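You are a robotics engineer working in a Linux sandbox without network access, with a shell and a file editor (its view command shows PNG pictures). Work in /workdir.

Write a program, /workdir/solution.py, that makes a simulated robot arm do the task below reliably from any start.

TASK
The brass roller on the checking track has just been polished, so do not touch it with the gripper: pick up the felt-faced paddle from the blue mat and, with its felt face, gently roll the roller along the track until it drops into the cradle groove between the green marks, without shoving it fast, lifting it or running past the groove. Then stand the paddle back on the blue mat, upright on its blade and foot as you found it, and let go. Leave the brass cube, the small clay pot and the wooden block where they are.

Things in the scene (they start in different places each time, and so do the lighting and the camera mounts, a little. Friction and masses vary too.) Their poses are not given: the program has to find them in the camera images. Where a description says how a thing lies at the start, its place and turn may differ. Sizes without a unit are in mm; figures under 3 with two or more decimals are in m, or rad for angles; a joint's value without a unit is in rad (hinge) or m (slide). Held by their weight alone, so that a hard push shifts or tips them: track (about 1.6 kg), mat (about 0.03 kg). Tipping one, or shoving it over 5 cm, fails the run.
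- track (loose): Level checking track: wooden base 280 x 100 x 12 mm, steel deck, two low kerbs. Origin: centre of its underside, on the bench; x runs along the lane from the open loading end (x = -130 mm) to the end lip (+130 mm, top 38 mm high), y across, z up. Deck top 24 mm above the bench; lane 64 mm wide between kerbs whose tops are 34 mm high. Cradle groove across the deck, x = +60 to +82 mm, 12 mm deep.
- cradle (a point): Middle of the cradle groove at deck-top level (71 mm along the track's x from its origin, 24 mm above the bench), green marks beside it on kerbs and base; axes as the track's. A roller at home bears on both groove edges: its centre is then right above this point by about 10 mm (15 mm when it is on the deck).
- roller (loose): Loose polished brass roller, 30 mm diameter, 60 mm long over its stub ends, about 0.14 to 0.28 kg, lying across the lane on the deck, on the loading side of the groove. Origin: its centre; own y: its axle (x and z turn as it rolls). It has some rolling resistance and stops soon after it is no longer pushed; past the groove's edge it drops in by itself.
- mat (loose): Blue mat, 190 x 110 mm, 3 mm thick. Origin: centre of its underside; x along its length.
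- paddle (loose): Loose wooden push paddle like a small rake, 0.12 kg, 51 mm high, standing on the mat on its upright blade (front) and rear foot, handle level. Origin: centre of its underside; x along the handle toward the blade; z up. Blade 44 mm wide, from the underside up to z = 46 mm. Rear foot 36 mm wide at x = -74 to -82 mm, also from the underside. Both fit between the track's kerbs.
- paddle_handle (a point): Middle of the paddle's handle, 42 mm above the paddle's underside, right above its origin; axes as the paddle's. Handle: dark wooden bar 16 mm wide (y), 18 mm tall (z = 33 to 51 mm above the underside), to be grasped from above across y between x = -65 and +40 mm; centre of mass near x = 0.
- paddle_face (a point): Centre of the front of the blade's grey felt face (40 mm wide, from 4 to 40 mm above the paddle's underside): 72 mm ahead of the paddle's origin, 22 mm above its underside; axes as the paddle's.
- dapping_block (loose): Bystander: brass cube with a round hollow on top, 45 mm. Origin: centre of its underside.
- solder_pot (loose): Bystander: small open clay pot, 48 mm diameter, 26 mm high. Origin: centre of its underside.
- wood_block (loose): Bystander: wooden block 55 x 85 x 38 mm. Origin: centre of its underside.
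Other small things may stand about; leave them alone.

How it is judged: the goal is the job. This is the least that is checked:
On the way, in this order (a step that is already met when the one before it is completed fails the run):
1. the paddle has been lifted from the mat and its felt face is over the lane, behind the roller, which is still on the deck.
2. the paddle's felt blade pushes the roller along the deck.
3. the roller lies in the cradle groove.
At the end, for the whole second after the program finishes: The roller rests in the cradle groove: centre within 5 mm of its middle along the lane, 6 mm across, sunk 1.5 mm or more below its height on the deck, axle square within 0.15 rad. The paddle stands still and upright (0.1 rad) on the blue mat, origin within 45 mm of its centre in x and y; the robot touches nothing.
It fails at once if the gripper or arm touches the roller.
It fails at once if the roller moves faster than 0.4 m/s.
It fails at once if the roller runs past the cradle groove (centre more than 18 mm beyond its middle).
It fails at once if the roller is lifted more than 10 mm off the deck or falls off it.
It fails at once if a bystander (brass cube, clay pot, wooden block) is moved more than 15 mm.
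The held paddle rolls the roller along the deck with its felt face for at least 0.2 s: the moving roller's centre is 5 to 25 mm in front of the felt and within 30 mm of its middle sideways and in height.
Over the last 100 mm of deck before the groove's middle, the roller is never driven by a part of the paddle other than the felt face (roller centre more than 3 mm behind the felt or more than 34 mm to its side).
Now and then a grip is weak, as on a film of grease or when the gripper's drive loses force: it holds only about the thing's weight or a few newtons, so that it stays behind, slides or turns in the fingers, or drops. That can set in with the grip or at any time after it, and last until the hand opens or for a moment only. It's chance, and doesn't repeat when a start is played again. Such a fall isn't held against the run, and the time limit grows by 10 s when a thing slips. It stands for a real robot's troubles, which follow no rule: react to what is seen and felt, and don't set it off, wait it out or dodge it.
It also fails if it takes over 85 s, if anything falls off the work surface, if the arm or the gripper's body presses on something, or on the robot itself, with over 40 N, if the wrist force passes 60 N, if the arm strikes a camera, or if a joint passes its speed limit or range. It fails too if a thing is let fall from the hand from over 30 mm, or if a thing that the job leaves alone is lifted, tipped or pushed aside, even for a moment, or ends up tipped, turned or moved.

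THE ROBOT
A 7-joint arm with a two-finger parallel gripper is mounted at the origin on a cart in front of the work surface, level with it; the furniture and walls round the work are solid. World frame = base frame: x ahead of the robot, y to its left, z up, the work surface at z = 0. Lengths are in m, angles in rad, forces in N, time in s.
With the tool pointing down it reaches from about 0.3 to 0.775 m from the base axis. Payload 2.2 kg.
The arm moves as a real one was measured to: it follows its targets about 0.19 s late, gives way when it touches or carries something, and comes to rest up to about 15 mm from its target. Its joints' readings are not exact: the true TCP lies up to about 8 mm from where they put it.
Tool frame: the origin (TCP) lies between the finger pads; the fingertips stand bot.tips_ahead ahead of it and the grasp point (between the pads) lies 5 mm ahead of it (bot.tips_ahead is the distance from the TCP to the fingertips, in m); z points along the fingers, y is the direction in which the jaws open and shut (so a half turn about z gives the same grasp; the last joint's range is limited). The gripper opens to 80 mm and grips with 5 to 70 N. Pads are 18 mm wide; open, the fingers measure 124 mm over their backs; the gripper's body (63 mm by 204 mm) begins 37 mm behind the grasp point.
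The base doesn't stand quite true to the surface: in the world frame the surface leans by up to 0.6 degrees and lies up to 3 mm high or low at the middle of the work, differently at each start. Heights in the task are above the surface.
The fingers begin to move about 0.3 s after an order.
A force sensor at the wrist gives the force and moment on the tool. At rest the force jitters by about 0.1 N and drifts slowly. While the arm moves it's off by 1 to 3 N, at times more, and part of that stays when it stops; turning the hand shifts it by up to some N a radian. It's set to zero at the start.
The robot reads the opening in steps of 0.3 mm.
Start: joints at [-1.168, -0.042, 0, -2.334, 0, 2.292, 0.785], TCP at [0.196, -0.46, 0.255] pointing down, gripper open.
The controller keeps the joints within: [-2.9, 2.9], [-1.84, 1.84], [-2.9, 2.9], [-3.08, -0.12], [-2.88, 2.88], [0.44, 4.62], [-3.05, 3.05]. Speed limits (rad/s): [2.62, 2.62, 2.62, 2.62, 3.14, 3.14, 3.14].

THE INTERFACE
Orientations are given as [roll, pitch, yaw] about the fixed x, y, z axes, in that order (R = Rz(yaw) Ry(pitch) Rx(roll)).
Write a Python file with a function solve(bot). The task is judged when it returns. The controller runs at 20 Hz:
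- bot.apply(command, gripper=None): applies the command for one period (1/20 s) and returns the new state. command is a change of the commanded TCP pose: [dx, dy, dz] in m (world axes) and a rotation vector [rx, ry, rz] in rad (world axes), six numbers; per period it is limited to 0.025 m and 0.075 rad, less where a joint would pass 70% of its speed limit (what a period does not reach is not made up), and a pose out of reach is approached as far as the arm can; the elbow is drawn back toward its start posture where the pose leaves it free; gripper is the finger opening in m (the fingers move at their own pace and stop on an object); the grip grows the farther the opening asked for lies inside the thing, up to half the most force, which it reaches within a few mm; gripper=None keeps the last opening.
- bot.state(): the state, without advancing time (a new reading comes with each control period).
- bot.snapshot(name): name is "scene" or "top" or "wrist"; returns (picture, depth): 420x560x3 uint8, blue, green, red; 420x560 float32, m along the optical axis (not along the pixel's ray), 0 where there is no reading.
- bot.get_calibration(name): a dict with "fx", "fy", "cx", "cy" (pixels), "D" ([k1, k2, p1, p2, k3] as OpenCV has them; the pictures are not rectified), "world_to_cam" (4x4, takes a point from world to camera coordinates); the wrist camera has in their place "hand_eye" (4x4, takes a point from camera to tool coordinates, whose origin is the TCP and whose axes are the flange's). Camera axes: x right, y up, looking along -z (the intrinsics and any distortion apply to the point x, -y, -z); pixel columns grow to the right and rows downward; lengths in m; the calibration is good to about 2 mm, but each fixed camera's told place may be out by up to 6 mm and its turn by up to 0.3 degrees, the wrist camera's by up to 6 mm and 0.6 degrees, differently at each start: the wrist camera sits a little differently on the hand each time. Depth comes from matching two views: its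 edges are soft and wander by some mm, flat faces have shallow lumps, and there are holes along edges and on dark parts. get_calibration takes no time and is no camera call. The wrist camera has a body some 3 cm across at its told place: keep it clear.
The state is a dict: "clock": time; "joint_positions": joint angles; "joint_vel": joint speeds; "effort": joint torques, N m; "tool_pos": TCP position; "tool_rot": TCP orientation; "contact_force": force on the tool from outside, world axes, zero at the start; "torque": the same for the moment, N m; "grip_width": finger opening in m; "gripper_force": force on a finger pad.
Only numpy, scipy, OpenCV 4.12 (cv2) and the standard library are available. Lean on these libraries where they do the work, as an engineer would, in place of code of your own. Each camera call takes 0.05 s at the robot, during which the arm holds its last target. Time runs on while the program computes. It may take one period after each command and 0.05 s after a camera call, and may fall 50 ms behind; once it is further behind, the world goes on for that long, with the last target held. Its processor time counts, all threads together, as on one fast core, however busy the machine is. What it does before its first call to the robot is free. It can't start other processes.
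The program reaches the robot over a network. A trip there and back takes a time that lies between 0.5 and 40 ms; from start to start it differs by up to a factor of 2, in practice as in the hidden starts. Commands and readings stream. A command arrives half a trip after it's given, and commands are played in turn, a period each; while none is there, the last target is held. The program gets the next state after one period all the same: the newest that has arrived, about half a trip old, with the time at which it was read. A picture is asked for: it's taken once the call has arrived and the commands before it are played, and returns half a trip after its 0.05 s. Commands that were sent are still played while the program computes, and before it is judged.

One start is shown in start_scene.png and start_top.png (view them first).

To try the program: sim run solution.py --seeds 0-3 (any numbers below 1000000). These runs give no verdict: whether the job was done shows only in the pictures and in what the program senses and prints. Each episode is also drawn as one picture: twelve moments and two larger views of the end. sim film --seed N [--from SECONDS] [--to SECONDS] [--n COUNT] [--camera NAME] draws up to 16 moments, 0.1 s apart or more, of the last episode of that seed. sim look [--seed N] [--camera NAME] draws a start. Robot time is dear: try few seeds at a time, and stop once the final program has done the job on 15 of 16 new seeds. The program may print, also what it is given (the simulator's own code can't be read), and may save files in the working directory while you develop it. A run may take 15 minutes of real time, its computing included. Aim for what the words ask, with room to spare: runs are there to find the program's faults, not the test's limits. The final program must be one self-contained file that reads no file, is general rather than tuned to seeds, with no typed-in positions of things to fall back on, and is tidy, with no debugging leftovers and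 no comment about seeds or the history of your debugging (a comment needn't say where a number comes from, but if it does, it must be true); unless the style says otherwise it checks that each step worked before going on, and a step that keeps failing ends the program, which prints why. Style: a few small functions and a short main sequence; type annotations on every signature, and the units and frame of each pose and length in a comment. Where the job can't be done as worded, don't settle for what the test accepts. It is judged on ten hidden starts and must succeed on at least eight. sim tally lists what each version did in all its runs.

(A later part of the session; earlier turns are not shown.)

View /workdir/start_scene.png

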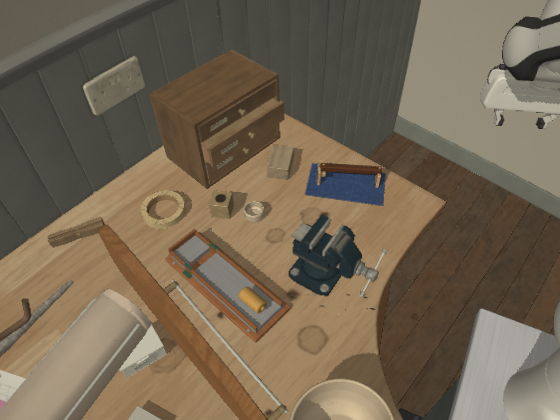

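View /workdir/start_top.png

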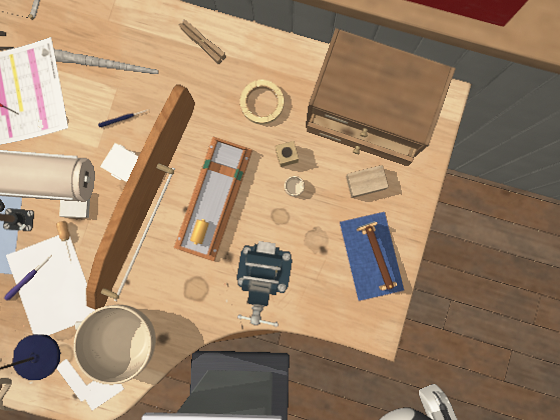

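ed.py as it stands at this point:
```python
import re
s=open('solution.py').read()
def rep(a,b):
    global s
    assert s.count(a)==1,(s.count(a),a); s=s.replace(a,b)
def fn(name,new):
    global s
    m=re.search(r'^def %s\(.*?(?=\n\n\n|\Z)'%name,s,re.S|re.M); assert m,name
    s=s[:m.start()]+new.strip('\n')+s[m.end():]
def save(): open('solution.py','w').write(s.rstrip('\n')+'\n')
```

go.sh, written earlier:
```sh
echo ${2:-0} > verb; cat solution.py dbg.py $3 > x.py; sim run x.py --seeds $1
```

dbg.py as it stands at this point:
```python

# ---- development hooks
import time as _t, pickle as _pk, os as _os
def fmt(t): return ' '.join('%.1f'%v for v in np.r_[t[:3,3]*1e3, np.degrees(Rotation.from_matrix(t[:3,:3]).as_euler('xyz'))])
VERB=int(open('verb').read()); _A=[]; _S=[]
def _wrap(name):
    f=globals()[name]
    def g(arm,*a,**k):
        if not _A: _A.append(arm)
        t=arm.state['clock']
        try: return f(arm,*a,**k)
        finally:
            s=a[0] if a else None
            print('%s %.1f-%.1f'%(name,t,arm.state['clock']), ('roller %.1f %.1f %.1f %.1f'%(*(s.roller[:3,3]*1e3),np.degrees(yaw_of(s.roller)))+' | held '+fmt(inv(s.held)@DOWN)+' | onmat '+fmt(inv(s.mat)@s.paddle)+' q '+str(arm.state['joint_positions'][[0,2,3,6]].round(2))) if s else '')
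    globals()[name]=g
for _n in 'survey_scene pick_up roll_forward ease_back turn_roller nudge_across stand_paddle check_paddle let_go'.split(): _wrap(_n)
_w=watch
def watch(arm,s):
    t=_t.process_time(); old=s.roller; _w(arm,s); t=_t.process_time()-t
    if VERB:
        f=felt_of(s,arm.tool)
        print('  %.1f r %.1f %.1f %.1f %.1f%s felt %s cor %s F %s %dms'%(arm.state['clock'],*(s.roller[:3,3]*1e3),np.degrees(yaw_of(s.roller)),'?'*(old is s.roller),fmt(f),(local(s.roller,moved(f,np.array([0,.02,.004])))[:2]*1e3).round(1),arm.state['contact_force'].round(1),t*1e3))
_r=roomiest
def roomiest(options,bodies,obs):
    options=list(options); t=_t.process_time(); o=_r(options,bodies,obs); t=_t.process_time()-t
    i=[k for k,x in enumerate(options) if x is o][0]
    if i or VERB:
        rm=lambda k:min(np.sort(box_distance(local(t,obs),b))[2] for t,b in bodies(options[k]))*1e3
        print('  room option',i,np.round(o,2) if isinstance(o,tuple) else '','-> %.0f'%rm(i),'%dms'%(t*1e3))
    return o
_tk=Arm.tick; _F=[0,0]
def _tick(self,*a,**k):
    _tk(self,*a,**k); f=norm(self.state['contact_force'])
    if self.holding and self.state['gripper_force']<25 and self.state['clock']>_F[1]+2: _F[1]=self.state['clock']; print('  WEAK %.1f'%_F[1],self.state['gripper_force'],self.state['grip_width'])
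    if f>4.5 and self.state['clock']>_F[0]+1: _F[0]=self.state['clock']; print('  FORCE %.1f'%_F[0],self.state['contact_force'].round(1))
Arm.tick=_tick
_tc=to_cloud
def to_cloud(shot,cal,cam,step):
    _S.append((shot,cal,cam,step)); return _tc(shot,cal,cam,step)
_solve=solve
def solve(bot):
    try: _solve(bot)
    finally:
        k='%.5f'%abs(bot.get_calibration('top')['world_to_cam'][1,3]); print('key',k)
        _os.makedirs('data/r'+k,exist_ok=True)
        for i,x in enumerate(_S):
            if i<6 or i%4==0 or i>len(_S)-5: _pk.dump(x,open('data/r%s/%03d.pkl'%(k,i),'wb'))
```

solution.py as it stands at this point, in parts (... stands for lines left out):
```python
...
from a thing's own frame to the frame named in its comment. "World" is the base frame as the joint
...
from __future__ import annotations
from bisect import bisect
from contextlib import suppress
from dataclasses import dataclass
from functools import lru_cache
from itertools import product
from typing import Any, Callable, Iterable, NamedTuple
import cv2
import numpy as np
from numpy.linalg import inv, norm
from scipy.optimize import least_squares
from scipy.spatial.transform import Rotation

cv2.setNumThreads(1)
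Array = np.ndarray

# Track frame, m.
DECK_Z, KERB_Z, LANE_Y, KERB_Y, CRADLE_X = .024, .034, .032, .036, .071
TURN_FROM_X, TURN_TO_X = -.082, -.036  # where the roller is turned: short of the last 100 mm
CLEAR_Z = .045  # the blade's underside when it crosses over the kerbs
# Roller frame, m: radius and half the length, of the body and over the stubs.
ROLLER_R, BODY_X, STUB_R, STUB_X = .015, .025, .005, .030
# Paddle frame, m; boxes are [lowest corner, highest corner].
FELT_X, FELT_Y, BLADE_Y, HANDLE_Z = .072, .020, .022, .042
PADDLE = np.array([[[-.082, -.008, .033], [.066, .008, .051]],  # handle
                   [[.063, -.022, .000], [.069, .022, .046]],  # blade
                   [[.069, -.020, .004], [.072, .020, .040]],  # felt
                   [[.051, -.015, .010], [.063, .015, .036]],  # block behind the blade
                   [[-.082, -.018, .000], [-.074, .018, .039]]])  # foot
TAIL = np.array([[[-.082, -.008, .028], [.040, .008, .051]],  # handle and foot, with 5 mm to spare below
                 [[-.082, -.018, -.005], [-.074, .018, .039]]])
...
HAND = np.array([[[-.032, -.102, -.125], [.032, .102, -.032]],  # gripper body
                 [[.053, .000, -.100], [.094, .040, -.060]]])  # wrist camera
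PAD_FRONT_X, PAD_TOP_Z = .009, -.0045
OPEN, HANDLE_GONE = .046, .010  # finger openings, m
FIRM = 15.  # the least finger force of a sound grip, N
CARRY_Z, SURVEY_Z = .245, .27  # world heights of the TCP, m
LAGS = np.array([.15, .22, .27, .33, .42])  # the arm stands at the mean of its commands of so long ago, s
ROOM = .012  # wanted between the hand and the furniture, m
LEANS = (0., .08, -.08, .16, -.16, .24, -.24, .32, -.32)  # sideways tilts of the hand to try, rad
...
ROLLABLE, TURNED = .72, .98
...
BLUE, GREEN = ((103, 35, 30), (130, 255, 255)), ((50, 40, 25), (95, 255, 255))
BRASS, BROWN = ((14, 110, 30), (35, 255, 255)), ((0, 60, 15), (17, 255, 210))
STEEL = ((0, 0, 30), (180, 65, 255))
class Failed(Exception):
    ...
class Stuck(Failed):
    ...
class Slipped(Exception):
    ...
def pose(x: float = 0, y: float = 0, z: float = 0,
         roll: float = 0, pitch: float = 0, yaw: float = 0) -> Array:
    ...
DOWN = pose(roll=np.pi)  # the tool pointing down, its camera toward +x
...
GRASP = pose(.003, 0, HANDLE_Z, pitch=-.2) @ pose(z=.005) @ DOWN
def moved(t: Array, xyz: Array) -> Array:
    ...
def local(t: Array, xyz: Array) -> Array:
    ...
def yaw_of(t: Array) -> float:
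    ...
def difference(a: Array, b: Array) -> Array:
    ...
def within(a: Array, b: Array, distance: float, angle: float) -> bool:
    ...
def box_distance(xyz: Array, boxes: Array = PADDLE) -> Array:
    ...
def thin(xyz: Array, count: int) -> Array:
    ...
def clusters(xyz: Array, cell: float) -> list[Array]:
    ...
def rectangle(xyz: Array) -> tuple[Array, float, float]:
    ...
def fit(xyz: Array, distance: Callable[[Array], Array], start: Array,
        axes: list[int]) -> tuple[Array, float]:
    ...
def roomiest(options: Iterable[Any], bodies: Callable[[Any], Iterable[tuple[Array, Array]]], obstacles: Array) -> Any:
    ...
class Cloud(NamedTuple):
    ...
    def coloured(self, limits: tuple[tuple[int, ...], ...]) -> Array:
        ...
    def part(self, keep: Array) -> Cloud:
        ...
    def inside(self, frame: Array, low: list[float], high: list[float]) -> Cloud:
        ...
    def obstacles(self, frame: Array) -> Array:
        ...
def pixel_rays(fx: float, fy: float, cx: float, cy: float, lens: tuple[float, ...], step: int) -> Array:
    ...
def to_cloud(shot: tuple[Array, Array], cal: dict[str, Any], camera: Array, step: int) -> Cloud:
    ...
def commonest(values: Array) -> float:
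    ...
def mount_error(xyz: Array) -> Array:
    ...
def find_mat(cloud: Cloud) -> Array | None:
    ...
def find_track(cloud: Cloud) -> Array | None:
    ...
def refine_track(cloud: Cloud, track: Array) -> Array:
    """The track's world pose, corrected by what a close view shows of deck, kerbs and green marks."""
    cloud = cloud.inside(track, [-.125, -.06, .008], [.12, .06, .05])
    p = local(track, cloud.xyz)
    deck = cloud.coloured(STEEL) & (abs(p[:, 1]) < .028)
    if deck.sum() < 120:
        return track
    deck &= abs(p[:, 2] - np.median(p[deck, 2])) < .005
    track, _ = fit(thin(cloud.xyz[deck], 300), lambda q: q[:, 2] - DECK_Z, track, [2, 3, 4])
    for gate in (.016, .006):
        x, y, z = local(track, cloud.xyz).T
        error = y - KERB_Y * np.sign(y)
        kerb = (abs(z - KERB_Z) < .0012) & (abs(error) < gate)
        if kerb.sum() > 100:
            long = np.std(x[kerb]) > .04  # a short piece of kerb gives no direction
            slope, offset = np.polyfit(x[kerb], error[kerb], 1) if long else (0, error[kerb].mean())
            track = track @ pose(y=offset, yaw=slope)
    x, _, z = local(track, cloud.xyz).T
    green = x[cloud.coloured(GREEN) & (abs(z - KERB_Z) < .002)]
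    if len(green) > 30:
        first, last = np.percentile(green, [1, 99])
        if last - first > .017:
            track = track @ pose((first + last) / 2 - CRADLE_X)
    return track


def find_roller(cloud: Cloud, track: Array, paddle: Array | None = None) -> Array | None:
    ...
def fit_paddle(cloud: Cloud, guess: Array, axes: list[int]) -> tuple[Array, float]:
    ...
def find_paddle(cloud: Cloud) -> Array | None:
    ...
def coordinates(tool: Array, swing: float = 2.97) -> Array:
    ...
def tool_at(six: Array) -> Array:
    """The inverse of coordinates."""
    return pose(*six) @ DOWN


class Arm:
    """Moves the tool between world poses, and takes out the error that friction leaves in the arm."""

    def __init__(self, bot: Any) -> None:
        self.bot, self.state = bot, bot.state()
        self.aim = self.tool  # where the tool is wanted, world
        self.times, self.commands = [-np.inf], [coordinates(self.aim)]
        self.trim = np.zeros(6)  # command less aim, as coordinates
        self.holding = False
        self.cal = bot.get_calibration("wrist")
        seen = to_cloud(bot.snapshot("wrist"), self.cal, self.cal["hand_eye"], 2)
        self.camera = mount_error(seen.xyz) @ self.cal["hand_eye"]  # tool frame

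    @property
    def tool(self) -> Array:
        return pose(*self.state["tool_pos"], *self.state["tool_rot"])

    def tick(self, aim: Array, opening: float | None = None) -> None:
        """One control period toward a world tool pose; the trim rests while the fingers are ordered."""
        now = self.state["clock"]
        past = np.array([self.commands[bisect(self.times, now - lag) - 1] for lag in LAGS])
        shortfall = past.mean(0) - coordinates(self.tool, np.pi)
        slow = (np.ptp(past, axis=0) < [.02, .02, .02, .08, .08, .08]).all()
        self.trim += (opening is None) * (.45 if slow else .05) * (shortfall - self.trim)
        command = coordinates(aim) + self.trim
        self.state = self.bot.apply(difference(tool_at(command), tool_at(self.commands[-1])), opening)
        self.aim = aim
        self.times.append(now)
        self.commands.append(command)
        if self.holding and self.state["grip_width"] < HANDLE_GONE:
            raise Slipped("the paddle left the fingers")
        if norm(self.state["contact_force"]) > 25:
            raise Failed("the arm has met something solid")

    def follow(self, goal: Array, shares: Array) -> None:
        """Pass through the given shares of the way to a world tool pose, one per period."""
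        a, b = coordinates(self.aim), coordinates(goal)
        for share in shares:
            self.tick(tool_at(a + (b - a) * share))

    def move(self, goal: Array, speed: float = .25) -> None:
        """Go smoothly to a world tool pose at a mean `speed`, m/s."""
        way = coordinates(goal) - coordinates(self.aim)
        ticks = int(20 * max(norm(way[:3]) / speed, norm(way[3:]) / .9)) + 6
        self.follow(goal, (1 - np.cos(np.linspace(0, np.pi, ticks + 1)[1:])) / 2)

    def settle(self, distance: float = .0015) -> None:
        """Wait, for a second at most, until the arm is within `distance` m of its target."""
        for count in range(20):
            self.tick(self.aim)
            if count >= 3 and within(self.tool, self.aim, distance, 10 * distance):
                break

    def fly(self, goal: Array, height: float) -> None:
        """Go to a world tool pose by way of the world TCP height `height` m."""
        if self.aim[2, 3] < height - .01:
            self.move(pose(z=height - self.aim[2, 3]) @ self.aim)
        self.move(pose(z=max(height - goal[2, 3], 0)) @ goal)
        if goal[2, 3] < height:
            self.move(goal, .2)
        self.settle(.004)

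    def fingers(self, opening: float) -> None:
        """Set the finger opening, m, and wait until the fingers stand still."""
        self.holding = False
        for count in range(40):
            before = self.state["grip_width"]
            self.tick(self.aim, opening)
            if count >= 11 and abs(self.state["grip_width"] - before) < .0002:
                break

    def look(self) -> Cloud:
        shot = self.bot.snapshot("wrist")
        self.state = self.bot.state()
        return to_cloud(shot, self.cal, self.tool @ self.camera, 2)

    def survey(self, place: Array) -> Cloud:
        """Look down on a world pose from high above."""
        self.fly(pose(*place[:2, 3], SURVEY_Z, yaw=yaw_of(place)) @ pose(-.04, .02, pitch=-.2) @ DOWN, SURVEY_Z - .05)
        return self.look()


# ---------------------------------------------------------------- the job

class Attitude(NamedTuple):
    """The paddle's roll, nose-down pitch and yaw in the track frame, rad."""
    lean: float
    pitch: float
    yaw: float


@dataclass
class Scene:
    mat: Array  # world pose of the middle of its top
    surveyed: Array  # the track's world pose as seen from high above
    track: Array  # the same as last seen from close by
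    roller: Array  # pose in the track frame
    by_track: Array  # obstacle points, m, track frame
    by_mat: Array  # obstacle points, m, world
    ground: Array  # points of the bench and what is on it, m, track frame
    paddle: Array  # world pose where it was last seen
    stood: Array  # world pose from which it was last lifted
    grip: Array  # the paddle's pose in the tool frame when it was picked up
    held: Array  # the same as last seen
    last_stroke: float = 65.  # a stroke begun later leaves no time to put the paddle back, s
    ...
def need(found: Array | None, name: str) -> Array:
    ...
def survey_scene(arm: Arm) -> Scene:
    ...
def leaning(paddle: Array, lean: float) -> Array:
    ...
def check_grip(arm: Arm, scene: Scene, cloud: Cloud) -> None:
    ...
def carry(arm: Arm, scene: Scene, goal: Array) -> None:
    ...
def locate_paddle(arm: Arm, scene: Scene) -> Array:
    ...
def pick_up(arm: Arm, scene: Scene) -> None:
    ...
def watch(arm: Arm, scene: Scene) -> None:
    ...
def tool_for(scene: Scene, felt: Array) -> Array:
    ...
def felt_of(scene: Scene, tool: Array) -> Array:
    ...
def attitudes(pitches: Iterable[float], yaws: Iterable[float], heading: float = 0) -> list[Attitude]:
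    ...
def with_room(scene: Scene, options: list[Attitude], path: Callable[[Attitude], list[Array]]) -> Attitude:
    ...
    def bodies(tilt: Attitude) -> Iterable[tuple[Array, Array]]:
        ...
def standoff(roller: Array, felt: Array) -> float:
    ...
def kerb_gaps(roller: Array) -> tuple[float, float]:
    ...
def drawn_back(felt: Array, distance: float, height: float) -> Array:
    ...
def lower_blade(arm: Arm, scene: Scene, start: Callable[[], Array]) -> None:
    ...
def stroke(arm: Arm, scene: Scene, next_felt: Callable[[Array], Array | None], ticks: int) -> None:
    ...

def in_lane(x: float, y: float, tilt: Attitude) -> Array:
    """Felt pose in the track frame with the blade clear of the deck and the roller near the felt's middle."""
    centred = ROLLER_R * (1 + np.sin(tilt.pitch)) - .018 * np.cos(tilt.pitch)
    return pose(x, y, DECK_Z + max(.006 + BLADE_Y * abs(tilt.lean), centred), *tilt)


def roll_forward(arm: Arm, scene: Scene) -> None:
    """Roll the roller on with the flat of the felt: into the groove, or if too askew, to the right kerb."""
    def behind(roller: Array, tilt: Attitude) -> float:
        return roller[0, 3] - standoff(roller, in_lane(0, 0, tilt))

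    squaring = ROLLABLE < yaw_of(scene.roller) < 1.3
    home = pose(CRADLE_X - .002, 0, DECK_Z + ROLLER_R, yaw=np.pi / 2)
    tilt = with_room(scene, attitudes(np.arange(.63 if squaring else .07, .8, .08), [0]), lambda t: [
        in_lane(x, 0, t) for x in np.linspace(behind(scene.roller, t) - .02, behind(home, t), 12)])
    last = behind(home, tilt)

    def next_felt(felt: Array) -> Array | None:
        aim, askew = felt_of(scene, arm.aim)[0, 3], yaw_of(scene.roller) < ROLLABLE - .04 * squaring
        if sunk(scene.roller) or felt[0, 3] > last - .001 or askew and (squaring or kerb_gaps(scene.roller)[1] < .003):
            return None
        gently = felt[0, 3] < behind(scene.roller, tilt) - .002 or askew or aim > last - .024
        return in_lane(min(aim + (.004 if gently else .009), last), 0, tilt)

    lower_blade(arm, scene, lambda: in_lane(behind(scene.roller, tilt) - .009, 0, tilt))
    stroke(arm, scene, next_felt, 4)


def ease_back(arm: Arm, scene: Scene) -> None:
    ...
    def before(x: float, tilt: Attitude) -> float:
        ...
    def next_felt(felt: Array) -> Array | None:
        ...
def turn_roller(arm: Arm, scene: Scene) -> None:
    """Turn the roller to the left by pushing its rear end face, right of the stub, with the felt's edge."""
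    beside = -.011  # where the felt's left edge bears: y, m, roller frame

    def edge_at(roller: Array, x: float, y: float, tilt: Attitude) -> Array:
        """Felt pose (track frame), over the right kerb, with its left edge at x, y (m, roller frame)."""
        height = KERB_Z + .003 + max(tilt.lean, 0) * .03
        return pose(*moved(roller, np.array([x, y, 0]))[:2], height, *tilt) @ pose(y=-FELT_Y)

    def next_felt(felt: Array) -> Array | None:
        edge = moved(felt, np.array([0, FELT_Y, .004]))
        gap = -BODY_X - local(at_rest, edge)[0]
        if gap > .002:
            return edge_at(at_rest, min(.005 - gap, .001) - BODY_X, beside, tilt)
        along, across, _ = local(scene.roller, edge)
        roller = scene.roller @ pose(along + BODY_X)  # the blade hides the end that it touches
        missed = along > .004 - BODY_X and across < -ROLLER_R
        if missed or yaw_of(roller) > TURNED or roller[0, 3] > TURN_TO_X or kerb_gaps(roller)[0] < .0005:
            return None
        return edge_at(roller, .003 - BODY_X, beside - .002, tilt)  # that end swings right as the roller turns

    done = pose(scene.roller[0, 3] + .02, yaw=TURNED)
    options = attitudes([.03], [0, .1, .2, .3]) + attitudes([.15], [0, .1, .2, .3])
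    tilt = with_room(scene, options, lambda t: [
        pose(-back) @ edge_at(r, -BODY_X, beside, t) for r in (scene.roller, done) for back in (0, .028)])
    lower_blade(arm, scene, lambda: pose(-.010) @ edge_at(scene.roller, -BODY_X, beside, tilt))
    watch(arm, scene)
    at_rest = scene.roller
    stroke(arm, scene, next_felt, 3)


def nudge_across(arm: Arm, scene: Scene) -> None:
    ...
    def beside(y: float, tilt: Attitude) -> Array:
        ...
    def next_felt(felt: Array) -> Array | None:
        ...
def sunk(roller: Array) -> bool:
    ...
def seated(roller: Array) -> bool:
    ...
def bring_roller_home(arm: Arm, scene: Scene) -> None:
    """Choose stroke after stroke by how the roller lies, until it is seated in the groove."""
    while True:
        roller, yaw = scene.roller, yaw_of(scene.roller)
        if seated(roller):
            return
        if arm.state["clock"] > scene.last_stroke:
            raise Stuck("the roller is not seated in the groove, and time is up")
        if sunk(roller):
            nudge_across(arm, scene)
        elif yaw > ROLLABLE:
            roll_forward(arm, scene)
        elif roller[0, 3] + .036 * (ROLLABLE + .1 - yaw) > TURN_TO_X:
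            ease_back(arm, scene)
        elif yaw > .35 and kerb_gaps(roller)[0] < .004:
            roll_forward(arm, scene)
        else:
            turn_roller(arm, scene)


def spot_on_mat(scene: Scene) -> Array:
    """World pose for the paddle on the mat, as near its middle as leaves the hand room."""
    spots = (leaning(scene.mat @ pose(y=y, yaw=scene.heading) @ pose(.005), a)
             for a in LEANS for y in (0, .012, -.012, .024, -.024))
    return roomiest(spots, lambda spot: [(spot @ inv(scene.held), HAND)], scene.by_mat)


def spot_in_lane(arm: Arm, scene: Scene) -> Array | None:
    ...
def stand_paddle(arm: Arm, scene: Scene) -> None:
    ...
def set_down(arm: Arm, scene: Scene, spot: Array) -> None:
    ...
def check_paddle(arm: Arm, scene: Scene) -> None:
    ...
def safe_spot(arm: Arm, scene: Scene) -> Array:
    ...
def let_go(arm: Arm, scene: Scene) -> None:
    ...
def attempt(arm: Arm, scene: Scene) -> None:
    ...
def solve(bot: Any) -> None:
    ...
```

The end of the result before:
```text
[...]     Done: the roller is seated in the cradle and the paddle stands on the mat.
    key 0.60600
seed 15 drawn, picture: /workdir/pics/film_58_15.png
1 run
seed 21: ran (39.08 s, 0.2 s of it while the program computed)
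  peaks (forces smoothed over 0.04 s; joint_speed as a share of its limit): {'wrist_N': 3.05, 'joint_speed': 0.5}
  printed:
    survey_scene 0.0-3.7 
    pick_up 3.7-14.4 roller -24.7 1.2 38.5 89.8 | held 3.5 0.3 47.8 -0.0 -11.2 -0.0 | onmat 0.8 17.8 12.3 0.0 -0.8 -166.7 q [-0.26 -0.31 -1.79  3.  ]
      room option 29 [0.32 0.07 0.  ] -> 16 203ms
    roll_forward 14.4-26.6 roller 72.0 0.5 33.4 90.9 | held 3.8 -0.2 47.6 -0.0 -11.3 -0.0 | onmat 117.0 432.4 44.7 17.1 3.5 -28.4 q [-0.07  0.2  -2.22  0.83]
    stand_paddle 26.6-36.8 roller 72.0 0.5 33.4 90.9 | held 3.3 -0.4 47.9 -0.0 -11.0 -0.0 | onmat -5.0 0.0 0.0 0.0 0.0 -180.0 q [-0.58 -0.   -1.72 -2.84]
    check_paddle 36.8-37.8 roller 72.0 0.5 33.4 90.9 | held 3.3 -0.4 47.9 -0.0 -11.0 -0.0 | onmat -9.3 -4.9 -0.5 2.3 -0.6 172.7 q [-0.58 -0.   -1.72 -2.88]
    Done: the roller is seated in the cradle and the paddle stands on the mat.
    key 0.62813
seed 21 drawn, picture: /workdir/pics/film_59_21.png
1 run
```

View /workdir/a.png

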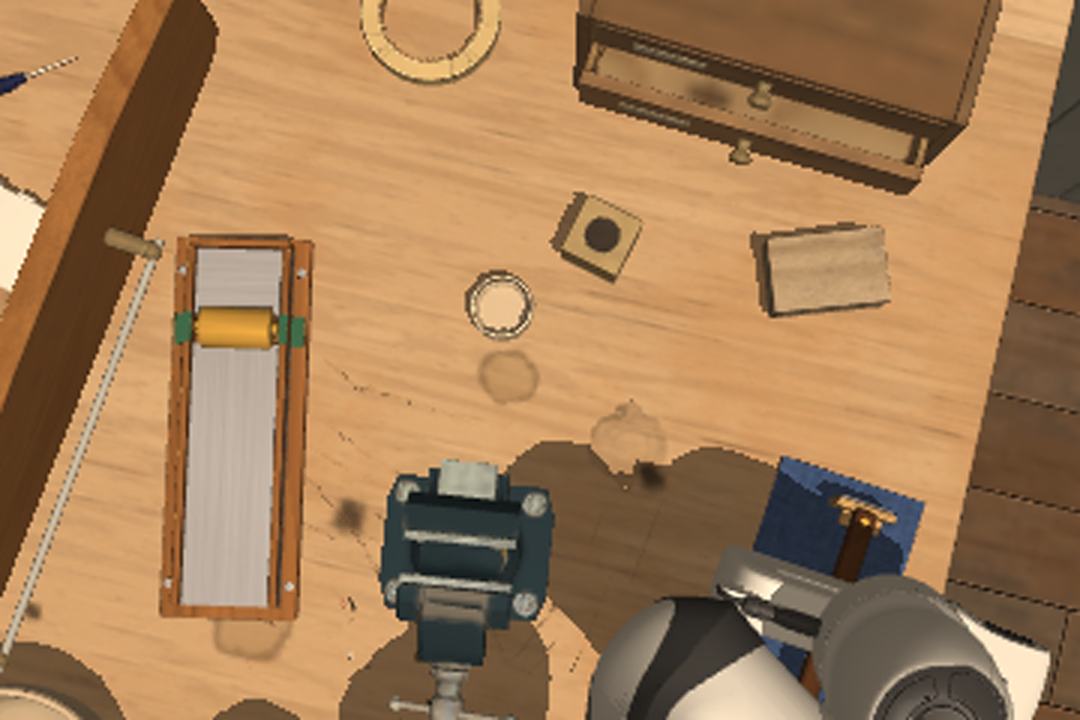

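```bash
cd /workdir; python3 - <<'E'
import ed; from ed import *
rep("cloud.inside(track, [-.125, -.06, .008], [.12, .06, .05])","cloud.inside(track, [-.16, -.06, -.008], [.12, .06, .05])")
rep("deck = cloud.coloured(STEEL) & (abs(p[:, 1]) < .028)","deck = cloud.coloured(STEEL) & (abs(p[:, 1]) < .028) & (abs(p[:, 2] - DECK_Z) < .014)")
rep('''    x, _, z = local(track, cloud.xyz).T
    green = x[cloud.coloured(GREEN) & (abs(z - KERB_Z) < .002)]
    if len(green) > 30:
        first, last = np.percentile(green, [1, 99])
        if last - first > .017:
            track = track @ pose((first + last) / 2 - CRADLE_X)
    return track
''','''    x, y, z = local(track, cloud.xyz).T
    green = x[cloud.coloured(GREEN) & (abs(z - KERB_Z) < .002)]
    if len(green) > 30 and np.ptp(np.percentile(green, [1, 99])) > .018:
        return track @ pose(np.percentile(green, [1, 99]).mean() - CRADLE_X)
    end = np.percentile(x[deck], .3)
    if abs(end - OPEN_END_X) < .012 and ((x < end) & (abs(y) < .028) & (z < .015)).sum() > 30:
        return track @ pose(end - OPEN_END_X)
    return track
''')
rep("of deck, kerbs and green marks.","of its deck, kerbs and marks.")
rep("DECK_Z, KERB_Z, LANE_Y, KERB_Y, CRADLE_X = .024, .034, .032, .036, .071","DECK_Z, KERB_Z, LANE_Y, KERB_Y, OPEN_END_X, CRADLE_X = .024, .034, .032, .036, -.130, .071")
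rep("TURN_FROM_X, TURN_TO_X = -.082, -.036","TURN_FROM_X, TURN_TO_X = -.085, -.036")
rep('''speed: float = .25) -> None:
        """Go smoothly to a world tool pose at a mean `speed`, m/s."""
        way = coordinates(goal) - coordinates(self.aim)
        ticks = int(20 * max(norm(way[:3]) / speed, norm(way[3:]) / .9)) + 6
        self.follow(goal, (1 - np.cos(np.linspace(0, np.pi, ticks + 1)[1:])) / 2)
''','''speed: float = .3) -> None:
        """Go smoothly to a world tool pose at up to `speed` m/s."""
        way = coordinates(goal) - coordinates(self.aim)
        ticks = int(20 * max(norm(way[:3]) / speed, norm(way[3:]) / 1.3)) + 1
        steps = np.convolve(np.ones(ticks), np.bartlett(9)[1:-1])
        self.follow(goal, np.cumsum(steps) / steps.sum())
''')
rep("self.move(goal, .2)","self.move(goal, .22)")
rep("def roll_forward(arm: Arm, scene: Scene) -> None:\n    \"\"\"Roll the roller on with the flat of the felt: into the groove, or if too askew, to the right kerb.\"\"\"",
'''def roll_forward(arm: Arm, scene: Scene, to_kerb: bool = False) -> None:
    """Roll the roller with the flat of the felt into the groove, or if `to_kerb`, askew to the right kerb."""''')
rep("    squaring = ROLLABLE < yaw_of(scene.roller) < 1.3\n","    first_yaw = yaw_of(scene.roller)\n    lowest = .63 if first_yaw < 1.3 and not to_kerb else .07  # an overhanging felt squares a skew roller\n")
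rep("np.arange(.63 if squaring else .07, .8, .08)","np.arange(lowest, .8, .08)")
a=ed.s.index("        aim, askew = "); b=ed.s.index("        return in_lane(min(aim +")
ed.s=ed.s[:a]+'''        aim, turning_back = felt_of(scene, arm.aim)[0, 3], yaw_of(scene.roller) < min(first_yaw - .12, ROLLABLE)
        arrived = kerb_gaps(scene.roller)[1] < .004 if to_kerb else sunk(scene.roller)
        if arrived or turning_back or felt[0, 3] > last - .001:
            return None
        gently = felt[0, 3] < behind(scene.roller, tilt) - .002 or to_kerb or aim > last - .024
'''+ed.s[b:]
a=ed.s.index("        if sunk(roller):\n            nudge"); b=ed.s.index("def spot_on_mat")
ed.s=ed.s[:a]+'''        # Turning to ROLLABLE takes the roller forward and to the left; rolling it back right takes more deck.
        to_turn = ROLLABLE + .08 - yaw
        needed = .03 * to_turn + .010 * (roller[1, 3] + .016 * to_turn > .005)
        no_deck = roller[0, 3] + needed > TURN_TO_X
        if sunk(roller):
            nudge_across(arm, scene)
        elif yaw > ROLLABLE - .1 * no_deck:
            roll_forward(arm, scene)
        elif no_deck and roller[0, 3] > TURN_FROM_X + .012 and not scene.turning or roller[0, 3] > TURN_TO_X - .005:
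            ease_back(arm, scene)
        elif yaw > .15 and kerb_gaps(roller)[0] < .004:
            roll_forward(arm, scene, to_kerb=True)
        else:
            turn_roller(arm, scene)


'''+ed.s[b:]
rep("    last_stroke: float","    turning: bool = False  # whether the turning of the roller has begun\n    last_stroke: float")
rep("    at_rest = scene.roller\n","    at_rest, scene.turning = scene.roller, True\n")
rep("attitudes([.03], [0, .1, .2, .3]) + attitudes([.15], [0, .1, .2, .3])","attitudes([.03], [0, -.1, .12, -.2], .2) + attitudes([.15], [0, -.1, .12, -.2], .2)")
save()
s=open('dbg.py').read()
s=s.replace("""    try: _solve(bot)
""","""    try:
        _solve(bot); arm,sc=_A[0],_A[1]; print('END clock %.1f'%arm.state['clock'])
        if arm.state['clock']<78 and not arm.holding:
            c=arm.survey(sc.mat); print('TRUE paddle',fmt(inv(find_mat(c))@find_paddle(c)),'mat moved',fmt(inv(sc.mat)@find_mat(c)))
            c=arm.survey(sc.surveyed@pose(.04)); t=refine_track(c,sc.surveyed); t=refine_track(c,t); print('TRUE roller',fmt(find_roller(c,t)),'track moved',fmt(inv(sc.surveyed)@t))
""").replace("        t=arm.state['clock']\n","        if a and len(_A)<2: _A.append(a[0])\n        t=arm.state['clock']\n")
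open('dbg.py','w').write(s)
E
bash go.sh 10 1
```

```text
seed 10: ran (65.92 s, 0.28 s of it while the program computed)
  peaks (forces smoothed over 0.04 s; joint_speed as a share of its limit): {'wrist_N': 3.29, 'joint_speed': 0.46}
  printed:
    survey_scene 0.0-3.4 
      room option 0  -> 21 0ms
    pick_up 3.4-10.8 roller -70.5 6.6 38.3 2.4 | held 1.5 -0.4 48.4 -0.0 -10.9 0.0 | onmat 5.7 15.6 11.6 -0.2 -0.1 7.4 q [-0.72  0.1  -2.22 -0.08]
      room option 19 [-0.24  0.03  0.2 ] -> 18 114ms
      14.8 r -72.3 8.0 38.6 3.9 felt -107.1 -32.9 73.5 -14.5 2.2 11.3 cor [-40.2 -18.3] F [-0.6  0.1 -2.1] 46ms
      15.8 r -72.4 7.4 38.5 1.9 felt -109.9 -24.3 45.4 -13.9 1.8 11.4 cor [-41.9 -10.4] F [ 0.1 -0.6 -1.3] 45ms
      16.6 r -72.1 7.4 38.4 1.4 felt -101.5 -23.9 43.4 -14.2 1.3 11.4 cor [-33.7 -10.5] F [ 0.2 -0.2 -1. ] 47ms
      16.6 r -72.3 7.6 38.4 2.6 felt -101.5 -23.7 42.8 -14.3 1.3 11.4 cor [-33.8  -9.7] F [ 0.  -0.5 -0.9] 53ms
      16.9 r -72.3 7.6 38.5 2.8 felt -101.3 -22.7 42.4 -14.2 1.3 11.2 cor [-33.4  -8.7] F [-0.2 -0.2 -1.1] 44ms
      17.1 r -71.9 7.7 38.5 2.9 felt -96.5 -23.2 42.6 -13.8 1.5 11.1 cor [-29.1  -9.4] F [ 0.1 -0.2 -1.3] 36ms
      17.3 r -71.9 7.7 38.4 2.7 felt -94.8 -23.8 41.8 -13.6 1.4 11.4 cor [-27.4 -10.3] F [-0.4 -0.7 -1.3] 48ms
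      17.6 r -70.9 7.7 38.5 2.7 felt -92.3 -23.1 41.6 -13.6 1.7 11.4 cor [-25.9  -9.7] F [ 0.5 -0.1 -1.7] 51ms
      17.8 r -70.9 8.0 38.6 2.7 felt -91.8 -22.3 41.3 -13.6 1.7 11.5 cor [-25.5  -9.2] F [-0.1 -0.1 -1.1] 47ms
      18.0 r -69.5 7.8 38.5 6.4 felt -89.9 -25.0 41.4 -13.9 1.9 11.4 cor [-25.7 -10. ] F [ 0.1 -0.6 -1.4] 50ms
      18.3 r -68.3 8.2 38.5 8.7 felt -89.0 -25.6 41.5 -13.8 2.1 11.4 cor [-26.6  -9.9] F [-0.1 -0.3 -1.3] 45ms
      18.5 r -66.2 8.7 38.5 11.5 felt -86.7 -26.3 41.7 -13.6 1.9 11.4 cor [-27.1  -9.8] F [-0.2 -0.9 -1.7] 51ms
      18.7 r -65.0 8.8 38.6 13.8 felt -85.2 -27.4 41.7 -13.7 1.5 11.5 cor [-27.5  -9.9] F [-0.3 -0.1 -1.4] 45ms
      19.0 r -63.7 9.4 38.5 16.8 felt -83.3 -28.1 41.9 -13.8 1.6 11.5 cor [-27.8 -10. ] F [-0.3 -0.4 -1.3] 51ms
      19.2 r -62.3 10.0 38.6 19.1 felt -81.3 -28.5 41.9 -13.6 1.6 11.5 cor [-27.9  -9.9] F [-0.5 -0.4 -1.5] 45ms
      19.4 r -60.7 10.8 38.5 22.4 felt -79.7 -29.1 41.8 -13.7 1.7 11.4 cor [-28.9  -9.7] F [-0.2 -0.5 -1. ] 47ms
      20.5 r -63.9 9.8 38.5 25.1 felt -91.3 -32.7 45.8 -13.8 1.9 11.8 cor [-38.1  -7. ] F [ 0.5 -0.7 -1. ] 46ms
    turn_roller 10.8-20.5 roller -63.9 9.8 38.5 25.1 | held 1.4 -0.4 48.3 -0.0 -11.0 -0.0 | onmat -37.8 375.2 45.9 -13.6 1.3 -0.3 q [ 0.17 -0.09 -2.52  1.64]
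      room option 0 [0.   0.07 0.  ] -> 22 31ms
      21.7 r -65.4 8.8 38.2 25.2 felt -113.1 -0.1 43.9 -0.6 4.1 0.3 cor [-38.3  30.3] F [-0.3 -0.2 -1.4] 50ms
      22.9 r -64.0 8.8 38.3 24.2 felt -102.7 -1.0 30.4 0.2 3.9 0.0 cor [-30.8  25.1] F [ 0.2 -0.3 -1.3] 39ms
      23.2 r -65.0 8.9 38.4 25.4 felt -103.3 0.4 30.4 0.3 3.9 0.0 cor [-29.4  26.6] F [-0.1 -0.5 -1.2] 47ms
      23.5 r -63.6 8.7 38.4 24.9 felt -97.7 0.8 30.8 0.3 3.8 0.0 cor [-25.6  25.2] F [-0.2 -0.4 -1.3] 44ms
      23.7 r -64.5 8.6 38.3 24.4 felt -94.1 0.8 30.3 0.0 3.6 0.0 cor [-21.7  23.3] F [ 0.2 -0.3 -1.2] 44ms
      24.0 r -61.9 6.1 38.4 23.3 felt -90.2 1.0 29.8 0.4 3.5 0.1 cor [-19.9  24.7] F [-0.5 -0.2 -1.5] 53ms
      24.3 r -58.3 -2.7 38.5 24.3 felt -87.2 2.1 30.2 0.8 3.7 0.1 cor [-15.9  34.4] F [ 0.4 -0.6 -0.9] 54ms
      24.6 r -53.7 -9.7 38.4 22.8 felt -82.3 1.0 30.4 0.5 4.2 0.0 cor [-14.2  39.2] F [-0.4  0.1 -1.2] 56ms
      25.7 r -51.5 -9.5 38.4 23.1 felt -91.9 0.6 47.1 0.0 4.3 0.5 cor [-25.3  43.5] F [-0.4 -0.4 -1.3] 48ms
    roll_forward 20.5-25.7 roller -51.5 -9.5 38.4 23.1 | held 1.4 -0.5 48.3 -0.0 -11.0 -0.0 | onmat -29.6 421.9 49.8 -0.1 3.5 -11.7 q [ 0.18 -0.04 -2.51  1.43]
      room option 19 [-0.24  0.03  0.2 ] -> 15 79ms
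      27.0 r -51.7 -10.8 38.4 23.7 felt -83.8 -50.6 46.2 -13.2 1.8 10.9 cor [-41.   -3.6] F [-0.3 -0.5 -1.1] 52ms
      28.2 r -51.0 -10.7 38.4 23.7 felt -76.9 -49.6 42.5 -14.2 1.7 11.4 cor [-35.   -5.3] F [-0.4 -0.5 -0.9] 51ms
      28.3 r -51.0 -10.8 38.4 23.9 felt -76.4 -50.1 42.0 -14.3 1.9 11.4 cor [-34.7  -5.8] F [ 0.3 -0.4 -1. ] 50ms
      28.5 r -51.3 -10.9 38.5 23.0 felt -75.8 -50.3 41.7 -14.2 1.5 11.3 cor [-33.8  -6.8] F [ 0.6 -0.1 -0.9] 60ms
      28.8 r -50.8 -10.3 38.4 22.9 felt -69.9 -53.4 42.9 -14.3 1.5 11.0 cor [-30.3 -12.3] F [-0.3 -1.  -1.4] 57ms
      29.0 r -50.2 -10.1 38.5 23.0 felt -67.2 -54.4 43.0 -14.2 1.4 11.2 cor [-28.8 -14.2] F [ 0.  -0.7 -1.1] 60ms
      29.2 r -49.3 -9.8 38.6 23.8 felt -64.9 -52.1 42.6 -14.2 1.5 11.4 cor [-27.1 -12.5] F [-0.3 -0.9 -1.3] 55ms
      29.4 r -47.8 -8.6 38.5 24.5 felt -64.6 -49.8 41.5 -13.9 1.7 11.5 cor [-27.8 -10.7] F [-0.1 -0.3 -1.3] 59ms
      29.7 r -47.3 -8.6 38.5 26.3 felt -62.9 -50.3 41.1 -13.7 1.8 11.4 cor [-27.2 -10.8] F [-0.4 -0.5 -1.5] 52ms
      29.9 r -45.3 -7.1 38.5 30.1 felt -60.4 -50.2 41.3 -13.4 1.7 11.5 cor [-28.1 -10.4] F [-0.5 -0.3 -1.6] 45ms
      30.1 r -44.2 -5.4 38.5 32.6 felt -59.4 -49.5 41.8 -13.7 1.7 11.5 cor [-29.2 -10. ] F [ 0.1 -0.5 -1.5] 42ms
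      30.4 r -42.8 -3.6 38.5 35.5 felt -56.9 -48.7 42.1 -13.7 1.6 11.5 cor [-29.4  -9.8] F [-0.1 -0.7 -1.3] 50ms
      30.6 r -41.6 -2.3 38.5 37.5 felt -55.1 -48.4 41.9 -13.7 1.7 11.5 cor [-29.8 -10. ] F [-0.2 -0.7 -1.4] 54ms
      30.8 r -40.2 -1.1 38.5 40.6 felt -52.3 -47.8 41.8 -13.6 1.7 11.5 cor [-29.7  -9.8] F [ 0.1 -0.8 -0.8] 52ms
      31.1 r -39.3 0.2 38.6 43.0 felt -50.3 -47.4 41.8 -13.6 1.4 11.5 cor [-29.9  -9.9] F [-0.3 -0.4 -1.1] 57ms
      31.3 r -39.8 -0.1 38.5 46.2 felt -47.9 -46.9 41.6 -13.4 1.6 11.5 cor [-27.8  -9.8] F [-0.3 -0.2 -1.1] 55ms
      31.5 r -39.9 -0.6 38.5 48.9 felt -45.3 -46.4 41.7 -13.6 1.6 11.5 cor [-25.8  -9.9] F [-0.4 -1.1 -1.3] 68ms
      31.8 r -38.8 0.2 38.6 52.4 felt -42.5 -46.2 41.7 -13.8 1.6 11.5 cor [-25.7 -10. ] F [-0.5 -0.5 -0.9] 57ms
      32.0 r -38.6 0.6 38.5 55.1 felt -40.8 -46.0 41.9 -13.9 1.6 11.5 cor [-25.4 -10.1] F [ 0.1 -0.6 -1.2] 50ms
      32.2 r -38.0 1.6 38.5 57.6 felt -38.4 -45.6 41.9 -13.8 1.6 11.5 cor [-25.4 -10.8] F [-0.1 -0.5 -1.5] 51ms
      33.4 r -35.8 0.6 38.4 58.5 felt -65.8 -49.7 44.6 -13.8 2.7 11.5 cor [-43.6  13.3] F [ 0.1 -0.5 -1.3] 55ms
    turn_roller 25.7-33.4 roller -35.8 0.6 38.4 58.5 | held 1.2 -0.5 48.2 0.0 -11.2 -0.0 | onmat -16.3 354.5 45.9 -13.8 2.2 -0.6 q [ 0.29 -0.24 -2.47  1.5 ]
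      room option 0 [0.   0.63 0.  ] -> 27 27ms
      35.7 r -35.9 1.6 38.7 54.9 felt -90.6 7.8 47.8 1.6 36.3 1.2 cor [-8.8 57.8] F [-0.4 -0.3 -1. ] 60ms
      36.8 r -37.4 1.4 38.4 56.6 felt -80.8 1.0 33.0 0.6 37.0 0.2 cor [-6.2 44.9] F [ 0.2 -0.6 -1.1] 45ms
      37.1 r -36.7 1.7 38.5 56.4 felt -78.5 0.2 33.7 -0.0 36.4 -0.0 cor [-6.5 43.1] F [ 0.3 -0.9 -1.3] 63ms
      37.4 r -36.1 2.1 38.6 56.6 felt -75.2 -0.6 34.9 -0.4 36.0 -0.2 cor [-5.7 40.2] F [-0.3 -0.4 -1. ] 55ms
      37.6 r -36.7 1.5 38.4 56.8 felt -70.7 0.1 34.3 -0.0 35.9 -0.2 cor [-1.7 36.6] F [-0.3 -0.5 -1.2] 53ms
      37.9 r -31.1 -1.8 38.3 57.6 felt -64.7 0.1 32.8 0.1 35.8 -0.2 cor [ 1.7 38. ] F [ 0.1 -0.1 -1.3] 59ms
      38.2 r -22.9 -4.4 38.3 59.8 felt -55.5 1.0 32.3 0.3 35.3 -0.1 cor [ 6.8 38.8] F [-0.8 -0.6 -0.9] 55ms
      38.5 r -18.1 -4.4 38.3 64.5 felt -48.5 1.0 33.3 -0.1 35.6 -0.2 cor [10.9 36.2] F [-0.9 -0.  -1. ] 36ms
      38.8 r -12.0 -4.3 38.3 70.7 felt -39.3 0.6 34.0 -0.3 36.0 -0.4 cor [15.3 31.7] F [-0.7 -0.3 -1. ] 45ms
      39.1 r -4.9 -4.8 38.3 76.8 felt -30.4 -0.1 33.5 0.1 36.1 -0.3 cor [18.8 28.1] F [-0.7 -0.4 -1.2] 49ms
      39.3 r 2.5 -5.3 38.3 81.6 felt -22.0 -0.3 33.3 -0.6 36.2 -0.5 cor [21.6 25.5] F [-0.2 -0.3 -1.6] 52ms
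      39.6 r 10.7 -6.2 38.2 83.6 felt -12.7 0.4 33.4 -0.6 36.1 -0.4 cor [24.1 23.9] F [-0.6 -0.4 -1.2] 51ms
      39.9 r 19.4 -6.5 38.4 85.7 felt -3.7 -0.1 33.5 0.2 35.9 0.1 cor [24.7 22.7] F [-1.   0.  -0.9] 37ms
      40.2 r 27.4 -5.9 38.4 87.6 felt 4.6 0.2 34.1 0.5 36.0 1.5 cor [25.2 21.9] F [-0.5 -0.3 -0.4] 58ms
      40.5 r 36.1 -6.2 38.4 89.1 felt 13.4 1.3 33.9 0.1 36.1 1.3 cor [27.2 21.2] F [-0.7 -0.6 -0.2] 38ms
      40.8 r 46.4 -6.3 38.4 89.2 felt 23.3 0.7 33.1 0.7 36.4 1.3 cor [26.8 21.4] F [-0.3 -0.2 -0.3] 52ms
      41.0 r 54.0 -6.6 38.6 90.0 felt 31.1 -0.2 33.0 0.5 36.1 0.9 cor [26.3 20.7] F [-0.7 -0.1 -1. ] 56ms
      41.3 r 57.2 -6.4 38.7 90.0 felt 34.4 0.7 33.0 0.4 36.1 0.4 cor [27.1 20.6] F [-0.4 -0.7 -1.2] 51ms
      41.6 r 71.9 -4.3 35.5 92.5 felt 43.3 0.9 33.5 0.1 36.3 -0.0 cor [26.3 25.1] F [-0.3 -1.1 -1.5] 35ms
      42.8 r 71.9 -4.2 35.6 81.0 felt 40.4 -0.1 46.9 0.0 36.6 -0.0 cor [19.2 32.5] F [-0.2 -0.5 -1.1] 54ms
    roll_forward 33.4-42.8 roller 71.9 -4.2 35.6 81.0 | held 1.1 -0.3 48.3 -0.0 -11.1 -0.0 | onmat 114.0 382.7 84.2 -1.8 35.7 -14.5 q [-0.05  0.04 -1.38  1.1 ]
      room option 0 [0.   0.6  1.57] -> 63 0ms
      46.8 r 69.6 -9.4 32.8 83.2 felt 69.6 -56.4 73.6 -0.2 34.3 89.8 cor [-46.8  14.6] F [ 0.6 -0.9 -0.9] 28ms
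      47.7 r 67.5 -6.7 36.8 88.9 felt 71.1 -48.8 46.5 0.2 32.9 90.2 cor [-40.4  15.6] F [ 0.3 -0.6 -1.1] 39ms
      48.5 r 67.6 -5.0 36.2 88.9 felt 70.6 -42.4 38.2 -0.1 35.1 90.2 cor [-35.6  16.4] F [ 0.6 -0.2 -1. ] 46ms
      48.8 r 67.2 -5.1 36.3 88.2 felt 72.6 -43.6 38.6 -0.5 34.5 89.6 cor [-36.6  13.5] F [ 0.8 -0.8 -1. ] 59ms
      49.1 r 66.9 -5.5 36.2 88.3 felt 71.9 -42.1 38.7 -0.4 34.4 89.3 cor [-34.7  14. ] F [ 0.7 -0.6 -0.6] 45ms
      49.4 r 67.3 -3.3 36.0 88.8 felt 72.3 -39.0 38.3 -0.4 34.4 89.6 cor [-33.7  14.4] F [ 0.2 -1.2 -0.9] 61ms
      49.7 r 67.4 -2.4 35.9 89.3 felt 72.5 -38.2 38.2 -0.5 34.0 89.4 cor [-33.7  14.5] F [ 0.4 -1.5 -0.6] 40ms
      49.9 r 68.8 -0.4 33.5 90.3 felt 72.5 -35.0 38.2 -0.5 34.8 89.7 cor [-32.1  16.6] F [-0.1 -1.  -0.2] 40ms
      51.1 r 70.8 -5.1 33.6 90.5 felt 77.0 -40.8 46.8 -0.2 34.4 89.9 cor [-33.3  14.1] F [ 0.4 -0.8 -1. ] 49ms
    nudge_across 42.8-51.1 roller 70.8 -5.1 33.6 90.5 | held 1.3 -0.5 48.3 -0.0 -11.0 0.0 | onmat 187.5 268.2 86.6 -0.8 36.0 77.4 q [ 0.12 -0.17 -1.5  -0.27]
      room option 0  -> 23 0ms
    stand_paddle 51.1-58.9 roller 70.8 -5.1 33.6 90.5 | held 1.1 -0.4 48.3 -0.0 -11.0 0.0 | onmat 5.0 0.0 0.0 0.0 0.0 -0.0 q [-0.72  0.07 -2.19  0.05]
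    check_paddle 58.9-60.6 roller 70.8 -5.1 33.6 90.5 | held 1.1 -0.4 48.3 -0.0 -11.0 0.0 | onmat 4.7 -5.2 -0.1 -1.5 0.5 -0.5 q [-0.72  0.06 -2.23  0.12]
    Done: the roller is seated in the cradle and the paddle stands on the mat.
    END clock 60.6
    TRUE paddle 3.4 -6.9 -0.2 -0.0 0.9 -0.2 mat moved -1.8 1.4 -1.6 0.0 0.0 -0.2
    TRUE roller 71.0 0.0 33.4 0.0 0.0 90.4 track moved 0.4 -1.9 -1.4 -0.3 -0.2 0.2
    key 0.60744
seed 10 drawn, picture: /workdir/pics/film_60_10.png
1 run
```

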